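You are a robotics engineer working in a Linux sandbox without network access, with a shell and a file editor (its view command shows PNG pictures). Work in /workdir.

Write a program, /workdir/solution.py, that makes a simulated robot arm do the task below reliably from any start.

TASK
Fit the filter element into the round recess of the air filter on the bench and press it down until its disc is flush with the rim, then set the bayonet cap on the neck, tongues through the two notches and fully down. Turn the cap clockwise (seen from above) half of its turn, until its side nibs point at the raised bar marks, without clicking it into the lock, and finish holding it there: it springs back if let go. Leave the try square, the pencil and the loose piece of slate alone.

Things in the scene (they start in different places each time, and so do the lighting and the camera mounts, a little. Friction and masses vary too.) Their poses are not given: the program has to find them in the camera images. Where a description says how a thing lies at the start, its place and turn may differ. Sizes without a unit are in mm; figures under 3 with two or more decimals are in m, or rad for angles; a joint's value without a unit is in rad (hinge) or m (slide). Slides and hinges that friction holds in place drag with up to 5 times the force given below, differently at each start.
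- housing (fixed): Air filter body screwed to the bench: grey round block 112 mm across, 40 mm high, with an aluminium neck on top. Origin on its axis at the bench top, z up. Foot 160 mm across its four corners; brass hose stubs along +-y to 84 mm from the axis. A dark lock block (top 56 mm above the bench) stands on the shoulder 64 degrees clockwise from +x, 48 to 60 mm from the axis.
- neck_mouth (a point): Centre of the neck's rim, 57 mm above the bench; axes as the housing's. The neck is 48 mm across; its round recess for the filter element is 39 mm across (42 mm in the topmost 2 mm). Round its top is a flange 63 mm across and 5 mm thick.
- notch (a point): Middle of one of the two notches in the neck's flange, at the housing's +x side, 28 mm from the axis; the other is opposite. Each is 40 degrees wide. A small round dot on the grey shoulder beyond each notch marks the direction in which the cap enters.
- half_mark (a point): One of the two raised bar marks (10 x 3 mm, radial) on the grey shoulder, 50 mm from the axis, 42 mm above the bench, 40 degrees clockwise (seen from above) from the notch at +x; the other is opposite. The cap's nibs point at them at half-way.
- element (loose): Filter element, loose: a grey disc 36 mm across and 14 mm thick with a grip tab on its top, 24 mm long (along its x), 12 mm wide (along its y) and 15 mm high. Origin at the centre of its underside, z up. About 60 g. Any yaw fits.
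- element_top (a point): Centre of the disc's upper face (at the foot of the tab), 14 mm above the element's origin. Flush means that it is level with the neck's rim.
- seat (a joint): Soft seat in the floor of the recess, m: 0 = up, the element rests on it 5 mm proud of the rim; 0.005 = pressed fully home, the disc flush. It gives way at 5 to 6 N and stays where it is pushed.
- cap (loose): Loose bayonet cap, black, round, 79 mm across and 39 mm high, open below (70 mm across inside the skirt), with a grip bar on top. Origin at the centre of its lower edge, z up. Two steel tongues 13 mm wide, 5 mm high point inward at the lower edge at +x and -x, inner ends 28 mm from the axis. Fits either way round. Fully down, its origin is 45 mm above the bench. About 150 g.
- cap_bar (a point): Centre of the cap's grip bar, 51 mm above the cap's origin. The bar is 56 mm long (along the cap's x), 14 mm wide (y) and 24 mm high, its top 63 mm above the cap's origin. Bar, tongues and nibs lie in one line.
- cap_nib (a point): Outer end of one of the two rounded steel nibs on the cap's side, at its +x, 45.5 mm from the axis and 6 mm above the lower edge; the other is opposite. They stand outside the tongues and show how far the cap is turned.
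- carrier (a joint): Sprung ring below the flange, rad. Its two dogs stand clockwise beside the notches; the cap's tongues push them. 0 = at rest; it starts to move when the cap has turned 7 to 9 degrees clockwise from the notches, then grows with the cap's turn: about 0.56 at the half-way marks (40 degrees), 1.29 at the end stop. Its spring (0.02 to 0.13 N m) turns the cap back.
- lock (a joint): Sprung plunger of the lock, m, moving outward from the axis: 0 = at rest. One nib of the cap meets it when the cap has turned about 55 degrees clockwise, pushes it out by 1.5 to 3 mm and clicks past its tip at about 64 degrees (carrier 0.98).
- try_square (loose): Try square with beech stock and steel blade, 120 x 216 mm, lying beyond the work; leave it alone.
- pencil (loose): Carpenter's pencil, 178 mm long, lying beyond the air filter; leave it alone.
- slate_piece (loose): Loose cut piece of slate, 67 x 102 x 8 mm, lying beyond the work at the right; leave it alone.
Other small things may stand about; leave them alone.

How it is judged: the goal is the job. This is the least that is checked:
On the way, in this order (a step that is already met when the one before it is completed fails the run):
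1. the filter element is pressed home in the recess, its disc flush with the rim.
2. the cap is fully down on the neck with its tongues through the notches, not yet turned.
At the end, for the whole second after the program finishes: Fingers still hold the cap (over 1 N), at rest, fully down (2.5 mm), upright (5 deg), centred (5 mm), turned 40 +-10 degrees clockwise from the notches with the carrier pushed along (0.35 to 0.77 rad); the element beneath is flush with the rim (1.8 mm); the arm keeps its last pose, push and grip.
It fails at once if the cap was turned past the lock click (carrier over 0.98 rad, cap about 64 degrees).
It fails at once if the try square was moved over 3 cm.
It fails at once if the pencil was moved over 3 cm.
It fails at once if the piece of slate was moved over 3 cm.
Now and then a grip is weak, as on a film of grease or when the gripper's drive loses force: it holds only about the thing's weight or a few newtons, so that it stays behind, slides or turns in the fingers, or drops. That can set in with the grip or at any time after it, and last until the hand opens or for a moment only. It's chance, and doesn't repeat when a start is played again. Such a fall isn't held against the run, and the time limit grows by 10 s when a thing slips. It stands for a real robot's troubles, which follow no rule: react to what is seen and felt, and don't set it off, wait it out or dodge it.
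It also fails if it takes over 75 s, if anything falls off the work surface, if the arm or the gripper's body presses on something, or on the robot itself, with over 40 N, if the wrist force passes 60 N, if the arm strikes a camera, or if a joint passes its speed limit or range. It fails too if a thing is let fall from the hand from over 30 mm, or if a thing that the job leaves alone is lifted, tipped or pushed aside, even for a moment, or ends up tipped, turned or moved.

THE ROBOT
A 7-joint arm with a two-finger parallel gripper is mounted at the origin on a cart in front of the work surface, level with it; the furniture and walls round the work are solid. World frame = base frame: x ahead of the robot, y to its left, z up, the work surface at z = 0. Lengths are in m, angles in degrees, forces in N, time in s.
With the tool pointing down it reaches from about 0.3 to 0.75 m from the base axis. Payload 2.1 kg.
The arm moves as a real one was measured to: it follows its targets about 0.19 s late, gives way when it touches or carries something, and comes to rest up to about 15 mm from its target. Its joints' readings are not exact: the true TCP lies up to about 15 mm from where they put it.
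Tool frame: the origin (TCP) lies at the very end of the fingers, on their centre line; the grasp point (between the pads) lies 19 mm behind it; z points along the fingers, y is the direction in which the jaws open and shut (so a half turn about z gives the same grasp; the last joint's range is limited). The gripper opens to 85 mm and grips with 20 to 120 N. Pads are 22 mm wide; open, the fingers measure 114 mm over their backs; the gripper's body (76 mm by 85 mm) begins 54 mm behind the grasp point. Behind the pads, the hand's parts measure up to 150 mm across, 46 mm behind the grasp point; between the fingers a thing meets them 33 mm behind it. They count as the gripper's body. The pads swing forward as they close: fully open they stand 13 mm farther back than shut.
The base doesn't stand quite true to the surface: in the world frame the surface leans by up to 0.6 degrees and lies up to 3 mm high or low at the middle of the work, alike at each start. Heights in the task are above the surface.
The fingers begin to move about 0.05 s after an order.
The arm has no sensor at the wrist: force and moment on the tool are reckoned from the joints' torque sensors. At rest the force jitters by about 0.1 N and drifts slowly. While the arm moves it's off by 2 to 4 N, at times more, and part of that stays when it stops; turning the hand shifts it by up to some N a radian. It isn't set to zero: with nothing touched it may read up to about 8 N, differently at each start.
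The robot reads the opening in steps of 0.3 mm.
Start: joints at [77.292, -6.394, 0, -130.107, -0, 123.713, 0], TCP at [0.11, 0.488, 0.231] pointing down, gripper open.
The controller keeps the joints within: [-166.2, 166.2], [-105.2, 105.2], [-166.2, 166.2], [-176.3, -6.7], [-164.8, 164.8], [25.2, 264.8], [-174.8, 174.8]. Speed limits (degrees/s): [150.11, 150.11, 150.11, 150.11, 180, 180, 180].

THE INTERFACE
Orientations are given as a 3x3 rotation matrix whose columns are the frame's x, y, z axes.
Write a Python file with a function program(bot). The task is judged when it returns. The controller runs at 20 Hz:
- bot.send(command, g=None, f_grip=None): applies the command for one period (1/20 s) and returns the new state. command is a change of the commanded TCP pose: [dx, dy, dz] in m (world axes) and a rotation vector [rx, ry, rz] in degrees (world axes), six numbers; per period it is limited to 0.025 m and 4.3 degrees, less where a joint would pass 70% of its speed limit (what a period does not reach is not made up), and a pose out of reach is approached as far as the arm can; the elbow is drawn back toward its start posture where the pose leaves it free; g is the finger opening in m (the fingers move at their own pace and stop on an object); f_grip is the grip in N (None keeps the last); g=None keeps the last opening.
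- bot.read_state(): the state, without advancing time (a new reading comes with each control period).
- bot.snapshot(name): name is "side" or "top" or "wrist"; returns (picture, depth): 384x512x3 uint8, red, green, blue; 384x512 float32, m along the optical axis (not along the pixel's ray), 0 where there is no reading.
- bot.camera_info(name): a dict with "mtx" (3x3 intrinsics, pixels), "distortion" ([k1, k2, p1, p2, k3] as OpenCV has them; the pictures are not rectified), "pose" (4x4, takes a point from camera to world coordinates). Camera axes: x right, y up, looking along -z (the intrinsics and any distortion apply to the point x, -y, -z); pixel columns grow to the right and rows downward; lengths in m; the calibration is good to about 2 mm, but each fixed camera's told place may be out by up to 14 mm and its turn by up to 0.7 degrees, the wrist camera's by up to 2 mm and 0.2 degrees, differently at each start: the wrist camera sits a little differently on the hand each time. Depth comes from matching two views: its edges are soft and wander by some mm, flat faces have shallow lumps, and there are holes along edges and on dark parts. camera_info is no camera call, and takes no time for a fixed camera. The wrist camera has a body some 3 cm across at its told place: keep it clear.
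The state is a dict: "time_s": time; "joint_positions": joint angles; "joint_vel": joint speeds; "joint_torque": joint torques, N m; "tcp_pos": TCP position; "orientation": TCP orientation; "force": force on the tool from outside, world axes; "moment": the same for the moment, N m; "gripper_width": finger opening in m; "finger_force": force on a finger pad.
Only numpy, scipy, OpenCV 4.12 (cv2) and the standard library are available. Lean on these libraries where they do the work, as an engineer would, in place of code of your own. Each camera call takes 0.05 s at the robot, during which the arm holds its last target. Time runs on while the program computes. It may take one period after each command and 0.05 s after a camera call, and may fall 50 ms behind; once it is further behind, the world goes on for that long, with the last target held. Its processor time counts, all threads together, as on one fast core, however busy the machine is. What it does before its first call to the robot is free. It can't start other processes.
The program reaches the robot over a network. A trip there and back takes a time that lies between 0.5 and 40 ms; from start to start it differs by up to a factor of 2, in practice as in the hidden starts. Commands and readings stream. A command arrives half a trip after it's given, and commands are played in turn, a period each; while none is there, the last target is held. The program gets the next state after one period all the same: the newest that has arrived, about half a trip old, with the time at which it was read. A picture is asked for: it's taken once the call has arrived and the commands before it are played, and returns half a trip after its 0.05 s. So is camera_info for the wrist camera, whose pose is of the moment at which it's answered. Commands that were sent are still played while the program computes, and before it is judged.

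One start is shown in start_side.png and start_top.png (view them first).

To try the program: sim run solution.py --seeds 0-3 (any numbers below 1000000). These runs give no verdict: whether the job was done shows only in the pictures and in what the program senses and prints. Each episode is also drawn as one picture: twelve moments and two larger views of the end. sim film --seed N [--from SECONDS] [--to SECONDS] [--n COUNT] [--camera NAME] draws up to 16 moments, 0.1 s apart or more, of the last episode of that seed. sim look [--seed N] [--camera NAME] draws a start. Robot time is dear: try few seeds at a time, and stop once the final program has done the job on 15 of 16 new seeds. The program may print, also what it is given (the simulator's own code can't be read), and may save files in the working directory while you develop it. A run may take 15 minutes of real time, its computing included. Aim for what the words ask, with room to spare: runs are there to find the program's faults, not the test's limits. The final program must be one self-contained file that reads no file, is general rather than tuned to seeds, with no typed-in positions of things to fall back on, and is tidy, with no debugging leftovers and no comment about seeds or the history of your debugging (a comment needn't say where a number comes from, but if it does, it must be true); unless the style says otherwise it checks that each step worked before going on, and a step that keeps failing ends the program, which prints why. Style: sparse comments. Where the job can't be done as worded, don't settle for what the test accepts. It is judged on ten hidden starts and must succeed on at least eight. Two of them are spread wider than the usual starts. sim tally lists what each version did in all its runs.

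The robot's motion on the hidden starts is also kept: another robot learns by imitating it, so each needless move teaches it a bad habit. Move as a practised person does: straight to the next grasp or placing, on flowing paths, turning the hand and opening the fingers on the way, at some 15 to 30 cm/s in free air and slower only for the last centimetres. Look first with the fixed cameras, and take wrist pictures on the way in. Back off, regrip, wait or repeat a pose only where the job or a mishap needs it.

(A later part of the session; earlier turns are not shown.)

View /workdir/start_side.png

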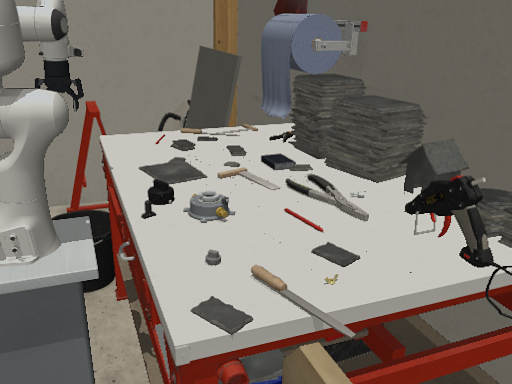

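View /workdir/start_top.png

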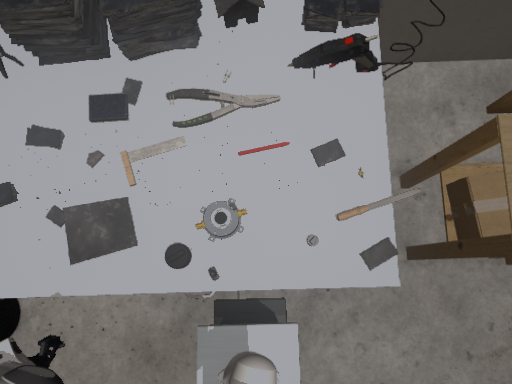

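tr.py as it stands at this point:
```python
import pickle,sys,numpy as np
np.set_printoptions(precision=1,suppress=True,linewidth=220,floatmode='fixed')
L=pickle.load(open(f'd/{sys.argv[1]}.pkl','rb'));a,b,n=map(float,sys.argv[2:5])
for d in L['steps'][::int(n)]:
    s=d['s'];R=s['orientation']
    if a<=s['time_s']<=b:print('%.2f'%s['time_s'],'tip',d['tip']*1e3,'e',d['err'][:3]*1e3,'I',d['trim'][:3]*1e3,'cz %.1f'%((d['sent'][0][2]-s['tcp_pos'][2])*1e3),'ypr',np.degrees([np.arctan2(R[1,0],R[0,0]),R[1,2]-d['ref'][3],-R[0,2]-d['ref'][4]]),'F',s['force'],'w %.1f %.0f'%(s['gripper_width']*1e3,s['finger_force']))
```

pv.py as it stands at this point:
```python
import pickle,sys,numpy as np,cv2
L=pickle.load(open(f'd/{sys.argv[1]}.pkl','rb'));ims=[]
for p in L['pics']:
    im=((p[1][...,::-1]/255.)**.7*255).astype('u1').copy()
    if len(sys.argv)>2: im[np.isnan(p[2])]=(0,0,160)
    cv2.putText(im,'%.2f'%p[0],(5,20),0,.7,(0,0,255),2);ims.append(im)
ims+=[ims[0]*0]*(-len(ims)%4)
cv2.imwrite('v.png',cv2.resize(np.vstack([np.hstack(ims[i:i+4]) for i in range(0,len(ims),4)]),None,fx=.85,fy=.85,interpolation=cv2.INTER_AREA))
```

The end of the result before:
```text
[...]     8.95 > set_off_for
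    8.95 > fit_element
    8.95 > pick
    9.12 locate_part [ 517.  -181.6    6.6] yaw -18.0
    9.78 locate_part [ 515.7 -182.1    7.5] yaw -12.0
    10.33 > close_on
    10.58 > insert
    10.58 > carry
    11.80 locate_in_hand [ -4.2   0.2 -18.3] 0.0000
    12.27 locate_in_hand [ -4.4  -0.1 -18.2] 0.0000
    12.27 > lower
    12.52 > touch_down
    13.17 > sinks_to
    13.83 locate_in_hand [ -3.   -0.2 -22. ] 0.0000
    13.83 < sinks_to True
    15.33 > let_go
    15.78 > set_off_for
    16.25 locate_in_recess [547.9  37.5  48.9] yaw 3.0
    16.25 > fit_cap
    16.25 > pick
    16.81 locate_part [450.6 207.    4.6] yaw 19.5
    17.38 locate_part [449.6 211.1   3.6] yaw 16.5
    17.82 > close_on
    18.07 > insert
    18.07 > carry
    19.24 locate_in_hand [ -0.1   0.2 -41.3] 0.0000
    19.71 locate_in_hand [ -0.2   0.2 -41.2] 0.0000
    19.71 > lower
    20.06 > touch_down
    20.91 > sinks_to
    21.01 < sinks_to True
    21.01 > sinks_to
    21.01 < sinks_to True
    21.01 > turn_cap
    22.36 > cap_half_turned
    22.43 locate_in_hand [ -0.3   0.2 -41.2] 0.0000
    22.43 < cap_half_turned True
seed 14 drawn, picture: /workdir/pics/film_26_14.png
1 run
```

```bash
cd /workdir; python3 tr.py r352556 10.6 12.5 1; python3 tr.py r327494 12.2 15.6 2; python3 tr.py r352556 21.5 23.5 3; python3 pv.py r352556
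```

View /workdir/v.png

```text
10.61 tip [568.7 -57.3  55.4] e [ 0.4  0.6 -0.7] I [-2.4  0.3 -0.2] cz -6.9 ypr [69.3  0.1 -0.1] F [-1.3  3.1  4.2] w 9.8 71
10.66 tip [568.7 -57.2  55.4] e [ 0.1  0.4 -1.6] I [-2.3  0.3 -0.4] cz -7.7 ypr [69.3  0.1 -0.1] F [-1.7  3.3  5.9] w 9.8 71
10.71 tip [568.7 -57.3  55.3] e [ 0.1  0.3 -2.4] I [-2.3  0.3 -0.4] cz -7.2 ypr [69.3  0.2 -0.1] F [-2.1  4.5  7.8] w 9.8 71
10.76 tip [568.7 -57.3  55.3] e [ 0.1  0.4 -2.4] I [-2.3  0.3 -0.4] cz -10.4 ypr [69.2  0.2 -0.1] F [-2.3  4.3  7.7] w 9.8 71
10.81 tip [568.7 -57.3  55.3] e [ 0.1  0.3 -2.4] I [-2.3  0.3 -0.4] cz -12.7 ypr [69.2  0.3 -0.2] F [-2.2  4.6  7.4] w 9.8 71
10.86 tip [568.7 -57.2  55.3] e [ 0.1  0.3 -2.4] I [-2.3  0.3 -0.4] cz -15.0 ypr [69.2  0.3 -0.2] F [-2.3  4.7  9.7] w 9.8 72
10.91 tip [568.7 -57.2  55.2] e [ 0.1  0.3 -2.3] I [-2.3  0.3 -0.4] cz -17.3 ypr [69.2  0.3 -0.2] F [-2.2  5.0 11.0] w 9.8 72
10.96 tip [568.7 -57.2  55.2] e [ 0.1  0.3 -2.3] I [-2.3  0.3 -0.4] cz -19.6 ypr [69.2  0.4 -0.1] F [-2.2  5.3 12.6] w 9.8 72
11.01 tip [568.6 -57.2  55.1] e [ 0.1  0.3 -2.2] I [-2.3  0.3 -0.4] cz -21.9 ypr [69.1  0.4 -0.1] F [-2.3  5.1 12.6] w 9.8 72
11.06 tip [568.6 -57.2  55.1] e [ 0.2  0.3 -2.2] I [-2.3  0.3 -0.4] cz -24.2 ypr [69.1  0.5 -0.1] F [-2.2  5.1 12.7] w 9.8 72
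11.11 tip [568.5 -57.2  55.0] e [ 0.2  0.3 -2.1] I [-2.3  0.3 -0.4] cz -26.5 ypr [69.1  0.5 -0.1] F [-1.7  5.0 12.4] w 9.8 72
11.16 tip [568.5 -57.2  54.9] e [ 0.3  0.3 -2.1] I [-2.3  0.3 -0.4] cz -28.7 ypr [69.1  0.5 -0.1] F [-1.5  4.6 12.5] w 9.8 72
11.21 tip [568.4 -57.2  54.8] e [ 0.3  0.2 -2.0] I [-2.3  0.3 -0.4] cz -30.9 ypr [69.1  0.6 -0.1] F [-1.3  4.8 13.1] w 9.8 72
11.26 tip [568.4 -57.2  54.4] e [ 0.4  0.2 -1.8] I [-2.3  0.3 -0.4] cz -32.9 ypr [69.1  0.6 -0.1] F [-1.2  5.3 13.8] w 9.8 72
11.31 tip [568.4 -57.2  53.7] e [ 0.4  0.2 -1.4] I [-2.3  0.3 -0.4] cz -34.5 ypr [69.1  0.6 -0.1] F [-0.6  5.7 13.3] w 9.8 72
11.36 tip [568.3 -57.2  52.7] e [ 0.4  0.2 -0.7] I [-2.3  0.3 -0.4] cz -35.8 ypr [69.1  0.7 -0.1] F [-0.9  4.2 14.0] w 9.8 72
11.41 tip [568.3 -57.1  51.4] e [0.5 0.2 0.3] I [-2.3  0.3 -0.4] cz -36.9 ypr [69.1  0.7 -0.1] F [-0.8  4.2 14.6] w 9.8 72
11.46 tip [568.3 -57.1  49.9] e [0.5 0.2 1.6] I [-2.3  0.3 -0.4] cz -37.7 ypr [69.1  0.7 -0.1] F [-4.9  6.0 33.0] w 9.8 75
11.51 tip [568.4 -57.1  49.9] e [0.5 0.2 3.1] I [-2.3  0.3 -0.4] cz -40.0 ypr [69.1  0.7 -0.1] F [-5.6  5.1 24.9] w 9.8 74
11.56 tip [568.4 -57.1  49.9] e [0.4 0.2 3.1] I [-2.3  0.3 -0.4] cz -42.4 ypr [69.1  0.7 -0.1] F [-5.6  4.7 25.3] w 9.8 74
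11.61 tip [568.4 -57.1  49.8] e [0.4 0.2 3.1] I [-2.3  0.3 -0.4] cz -44.7 ypr [69.1  0.7 -0.1] F [-5.8  4.9 26.5] w 9.8 74
11.66 tip [568.3 -57.1  49.8] e [0.4 0.2 3.1] I [-2.3  0.3 -0.4] cz -47.0 ypr [69.1  0.8 -0.1] F [-6.1  4.6 27.7] w 9.8 74
11.71 tip [568.3 -57.1  49.7] e [0.5 0.2 3.2] I [-2.3  0.3 -0.4] cz -49.3 ypr [69.1  0.8 -0.1] F [-6.5  4.5 29.4] w 9.8 74
11.76 tip [568.3 -57.1  49.7] e [0.5 0.2 3.2] I [-2.3  0.3 -0.4] cz -51.6 ypr [69.2  0.8 -0.1] F [-6.5  4.4 30.2] w 9.8 74
11.81 tip [568.3 -57.1  49.7] e [0.5 0.2 3.2] I [-2.3  0.3 -0.4] cz -53.9 ypr [69.2  0.8 -0.1] F [-6.7  4.1 31.8] w 9.8 74
11.86 tip [568.2 -57.1  49.6] e [0.5 0.2 3.3] I [-2.3  0.3 -0.4] cz -56.2 ypr [69.2  0.8 -0.1] F [-6.3  4.1 33.2] w 9.8 75
11.91 tip [568.2 -57.1  49.6] e [0.6 0.2 3.3] I [-2.3  0.3 -0.4] cz -58.5 ypr [69.2  0.8 -0.1] F [-6.3  4.1 34.2] w 9.8 75
11.96 tip [568.2 -57.1  49.6] e [0.6 0.2 3.4] I [-2.3  0.3 -0.4] cz -60.8 ypr [69.3  0.8 -0.1] F [-6.4  4.0 35.5] w 9.8 75
12.01 tip [568.1 -57.1  49.5] e [0.6 0.2 3.4] I [-2.3  0.3 -0.4] cz -63.1 ypr [69.3  0.8 -0.1] F [-6.3  4.1 36.6] w 9.8 75
12.06 tip [568.1 -57.1  49.5] e [0.7 0.2 3.4] I [-2.3  0.3 -0.4] cz -65.3 ypr [69.3  0.8 -0.1] F [-6.2  4.0 37.4] w 9.8 75
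12.11 tip [568.1 -57.1  49.4] e [0.7 0.2 3.5] I [-2.3  0.3 -0.4] cz -67.2 ypr [69.3  0.8 -0.1] F [-6.4  3.9 38.3] w 9.8 75
12.16 tip [568.1 -57.1  49.4] e [0.7 0.2 3.5] I [-2.3  0.3 -0.4] cz -70.4 ypr [69.4  0.8 -0.1] F [-6.7  3.9 39.6] w 9.8 76
12.21 tip [568.0 -57.1  49.4] e [0.7 0.2 3.5] I [-2.3  0.3 -0.4] cz -70.7 ypr [69.4  0.8 -0.1] F [-6.7  4.3 40.5] w 9.8 76
12.26 tip [568.0 -57.1  49.3] e [0.8 0.2 3.6] I [-2.3  0.3 -0.4] cz -53.5 ypr [69.4  0.8 -0.1] F [-6.6  4.6 41.5] w 9.8 76
12.31 tip [568.0 -57.1  49.3] e [0.8 0.2 3.6] I [-2.3  0.3 -0.4] cz -30.8 ypr [69.4  0.8 -0.1] F [-6.7  4.5 42.5] w 9.8 76
12.36 tip [568.1 -57.1  49.6] e [0.8 0.2 3.1] I [-2.3  0.3 -0.4] cz -8.3 ypr [69.4  0.8 -0.1] F [-5.0  4.7 33.3] w 9.8 75
12.41 tip [568.5 -57.1  50.0] e [0.7 0.2 1.6] I [-2.3  0.3 -0.4] cz -4.3 ypr [69.4  0.9 -0.2] F [-4.8  4.8 21.0] w 9.8 73
12.46 tip [568.7 -57.3  50.3] e [0.3 0.2 0.0] I [-2.3  0.3 -0.4] cz -5.5 ypr [69.4  0.9 -0.2] F [-2.2  5.6  3.1] w 12.1 2
12.32 tip [546.3  34.7  82.9] e [-1.6 -1.0 -0.5] I [-1.8  0.5 -1.0] cz 1.1 ypr [ 2.6 -0.1 -0.1] F [ 0.9  2.9 -0.9] w 9.6 70
12.42 tip [546.1  35.6  81.3] e [-0.3 -0.5  1.7] I [-2.0  0.3 -0.7] cz -2.1 ypr [ 2.7 -0.1  0.1] F [ 1.1  0.6 -0.7] w 9.6 70
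12.52 tip [546.9  35.6  81.6] e [0.1 0.4 2.1] I [-1.9  0.4 -0.1] cz -7.3 ypr [ 2.7 -0.2  0.1] F [ 2.2  1.4 -0.6] w 11.3 23
12.62 tip [548.3  36.0  81.3] e [-0.9  0.3  0.4] I [-2.1  0.5  0.1] cz -14.1 ypr [ 2.7 -0.2  0.0] F [ 2.3  0.3 -0.6] w 11.8 5
12.72 tip [548.8  36.6  78.3] e [-1.2  0.0 -1.0] I [-2.4  0.5 -0.1] cz -18.2 ypr [ 2.7 -0.2  0.0] F [ 0.7  2.6 -0.1] w 9.1 71
12.82 tip [548.9  36.8  72.4] e [-1.5 -0.3 -0.9] I [-2.7  0.4 -0.3] cz -17.0 ypr [ 2.7 -0.1 -0.0] F [1.8 2.3 0.1] w 9.1 71
12.92 tip [547.9  36.2  65.0] e [-0.9 -0.1  0.3] I [-3.0  0.4 -0.3] cz -11.9 ypr [ 2.6 -0.1 -0.0] F [ 0.8  2.4 -1.5] w 9.1 71
13.02 tip [546.5  36.3  59.2] e [0.3 0.7 1.3] I [-3.0  0.5 -0.1] cz -8.0 ypr [ 2.7 -0.1  0.1] F [1.3 0.8 4.0] w 9.1 72
13.12 tip [547.1  36.4  58.9] e [ 0.5  0.1 -1.5] I [-2.8  0.5 -0.2] cz -14.8 ypr [ 2.8 -0.2 -0.1] F [-0.9  2.7  4.4] w 9.1 71
13.22 tip [547.1  36.4  58.8] e [ 0.5  0.2 -7.8] I [-2.8  0.5 -0.6] cz -12.1 ypr [ 2.8 -0.2 -0.1] F [-1.7  3.0  8.2] w 9.1 72
13.32 tip [547.2  36.4  58.7] e [ 0.3  0.1 -7.6] I [-2.8  0.5 -0.6] cz -12.3 ypr [ 2.8 -0.3 -0.1] F [-2.5  3.3  9.2] w 9.1 72
13.42 tip [547.2  36.4  58.7] e [ 0.3  0.1 -7.5] I [-2.8  0.5 -0.6] cz -11.8 ypr [ 2.8 -0.3 -0.1] F [-2.8  3.7  9.2] w 9.1 72
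13.52 tip [547.2  36.4  58.6] e [ 0.3  0.1 -7.5] I [-2.8  0.5 -0.6] cz -11.4 ypr [ 2.8 -0.3 -0.1] F [-2.7  3.3  9.1] w 9.1 72
13.62 tip [547.2  36.4  58.7] e [ 0.3  0.1 -7.5] I [-2.8  0.5 -0.6] cz -10.9 ypr [ 2.8 -0.4 -0.1] F [-2.9  3.0  8.9] w 9.1 72
13.72 tip [547.2  36.4  58.7] e [ 0.3  0.1 -7.5] I [-2.8  0.5 -0.6] cz -10.6 ypr [ 2.8 -0.4 -0.1] F [-2.2  2.8  8.8] w 9.1 72
13.88 tip [548.7  36.3  54.9] e [ 0.3  0.1 -7.6] I [-2.8  0.5 -0.6] cz -13.3 ypr [ 2.9 -0.5 -0.1] F [-2.6  3.2  8.6] w 9.1 72
13.98 tip [548.7  36.3  54.9] e [ 0.3  0.1 -7.6] I [-2.8  0.5 -0.6] cz -17.9 ypr [ 2.9 -0.5 -0.1] F [-2.4  3.3  8.8] w 9.1 72
14.08 tip [548.5  36.3  54.8] e [ 0.4  0.1 -7.5] I [-2.8  0.5 -0.6] cz -22.3 ypr [ 2.9 -0.5 -0.1] F [-1.3  3.2  9.4] w 9.1 72
14.18 tip [548.4  36.3  54.5] e [ 0.6  0.1 -7.4] I [-2.8  0.5 -0.6] cz -26.5 ypr [ 2.9 -0.5 -0.1] F [-0.7  3.8  9.5] w 9.1 72
14.28 tip [548.2  36.3  53.5] e [ 0.7  0.2 -6.8] I [-2.8  0.5 -0.6] cz -29.8 ypr [ 2.9 -0.5 -0.1] F [-0.1  3.5 10.1] w 9.1 72
14.38 tip [548.2  36.3  51.3] e [ 0.8  0.1 -5.1] I [-2.8  0.5 -0.6] cz -32.1 ypr [ 2.9 -0.5 -0.1] F [2.0 2.4 9.4] w 9.1 72
14.48 tip [548.6  36.4  49.3] e [ 0.9  0.1 -2.5] I [-2.8  0.5 -0.6] cz -34.6 ypr [ 2.9 -0.5 -0.2] F [ 0.3  2.2 16.3] w 9.1 73
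14.58 tip [548.6  36.4  49.2] e [ 0.4  0.1 -1.9] I [-2.8  0.5 -0.6] cz -39.2 ypr [ 2.8 -0.5 -0.2] F [ 0.0  1.8 17.0] w 9.1 73
14.68 tip [548.5  36.4  49.1] e [ 0.5  0.1 -1.8] I [-2.8  0.5 -0.6] cz -43.8 ypr [ 2.8 -0.4 -0.2] F [ 0.3  1.7 20.4] w 9.1 73
14.78 tip [548.5  36.4  49.0] e [ 0.5  0.1 -1.7] I [-2.8  0.5 -0.6] cz -48.3 ypr [ 2.8 -0.4 -0.1] F [ 0.2  1.6 22.4] w 9.1 74
14.88 tip [548.4  36.4  48.8] e [ 0.6  0.1 -1.6] I [-2.8  0.5 -0.6] cz -52.8 ypr [ 2.7 -0.4 -0.1] F [ 1.2  1.5 24.8] w 9.1 74
14.98 tip [548.4  36.4  48.7] e [ 0.7  0.1 -1.4] I [-2.8  0.5 -0.6] cz -57.2 ypr [ 2.7 -0.3 -0.1] F [ 1.2  1.4 28.1] w 9.1 74
15.08 tip [548.4  36.4  48.5] e [ 0.7  0.1 -1.3] I [-2.8  0.5 -0.6] cz -61.7 ypr [ 2.7 -0.3 -0.1] F [ 1.2  0.8 30.8] w 9.1 74
15.18 tip [548.4  36.4  48.4] e [ 0.6  0.1 -1.1] I [-2.8  0.5 -0.6] cz -66.2 ypr [ 2.7 -0.3 -0.1] F [ 1.2  0.8 33.3] w 9.1 75
15.28 tip [548.4  36.4  48.2] e [ 0.6  0.1 -0.9] I [-2.8  0.5 -0.6] cz -70.6 ypr [ 2.7 -0.2 -0.1] F [ 1.2  1.0 36.1] w 9.1 75
15.38 tip [548.5  36.4  48.1] e [ 0.6  0.1 -0.8] I [-2.8  0.5 -0.6] cz -73.2 ypr [ 2.7 -0.2 -0.1] F [ 0.6  0.8 38.9] w 9.1 75
15.48 tip [548.5  36.4  48.0] e [ 0.5  0.1 -0.7] I [-2.8  0.5 -0.6] cz -47.1 ypr [ 2.8 -0.2 -0.1] F [ 0.6  0.9 39.9] w 9.1 76
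15.58 tip [548.9  36.4  48.4] e [ 0.4  0.1 -0.6] I [-2.8  0.5 -0.6] cz -2.6 ypr [ 2.8 -0.2 -0.1] F [ 1.0  0.7 26.9] w 9.1 74
21.50 tip [569.2 -60.4  64.4] e [1.4 1.6 0.8] I [-2.0  0.7  0.9] cz -8.9 ypr [-13.3  -1.3  -4.7] F [2.5 7.0 0.6] w 12.6 70
21.65 tip [570.2 -59.4  58.5] e [ 0.2  1.4 -0.8] I [-1.8  1.3  0.7] cz -8.0 ypr [-13.4  -1.3  -4.8] F [ 2.1  6.9 -0.2] w 12.6 70
21.80 tip [570.7 -59.2  53.3] e [ 0.1  0.7 -0.2] I [-1.8  1.7  0.5] cz -1.8 ypr [-13.4  -1.3  -4.9] F [4.3 7.0 1.7] w 12.6 70
21.95 tip [571.1 -59.4  53.3] e [-0.9  1.1 -3.1] I [-1.9  1.9  0.2] cz -5.1 ypr [-13.4  -1.3  -5.0] F [2.4 6.9 3.0] w 12.6 71
22.10 tip [571.3 -59.4  53.3] e [-1.1  1.0 -3.0] I [-2.2  2.2  0.2] cz -9.8 ypr [-13.4  -1.4  -5.0] F [2.5 6.8 4.4] w 12.6 71
22.25 tip [571.2 -59.3  53.2] e [-1.0  1.0 -3.0] I [-2.6  2.6  0.2] cz -10.1 ypr [-13.5  -1.4  -5.0] F [2.2 6.5 7.6] w 12.6 71
22.40 tip [571.2 -59.0  53.1] e [-1.0  0.8 -2.9] I [-3.0  2.9  0.2] cz -8.9 ypr [-16.2  -1.5  -5.0] F [2.6 6.9 8.0] w 12.6 71
22.55 tip [571.3 -58.3  53.1] e [-0.8  0.3 -2.9] I [-3.3  3.1  0.2] cz -8.7 ypr [-22.6  -1.8  -4.9] F [2.6 7.7 3.4] w 12.6 71
22.70 tip [571.8 -58.6  53.1] e [-1.4 -0.2 -2.9] I [-3.8  3.0  0.2] cz -10.6 ypr [-31.3  -2.4  -4.5] F [4.1 5.6 5.1] w 12.6 71
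22.85 tip [571.1 -59.6  53.1] e [-1.0  1.1 -2.9] I [-4.2  3.3  0.2] cz -11.2 ypr [-40.6  -3.0  -4.0] F [3.8 6.7 7.1] w 12.6 71
23.00 tip [570.7 -59.9  53.1] e [-0.6  1.4 -2.8] I [-4.5  3.8  0.2] cz -10.7 ypr [-47.9  -3.6  -3.5] F [2.8 5.9 6.2] w 12.6 71
23.15 tip [570.5 -60.1  53.1] e [-0.3  1.7 -2.8] I [-4.6  4.4  0.2] cz -11.1 ypr [-52.1  -3.9  -3.3] F [1.9 4.5 7.1] w 12.6 71
23.30 tip [570.4 -60.2  53.1] e [-0.2  1.8 -2.9] I [-4.7  5.1  0.2] cz -11.1 ypr [-53.0  -4.2  -3.2] F [3.3 5.3 6.5] w 12.6 72
```

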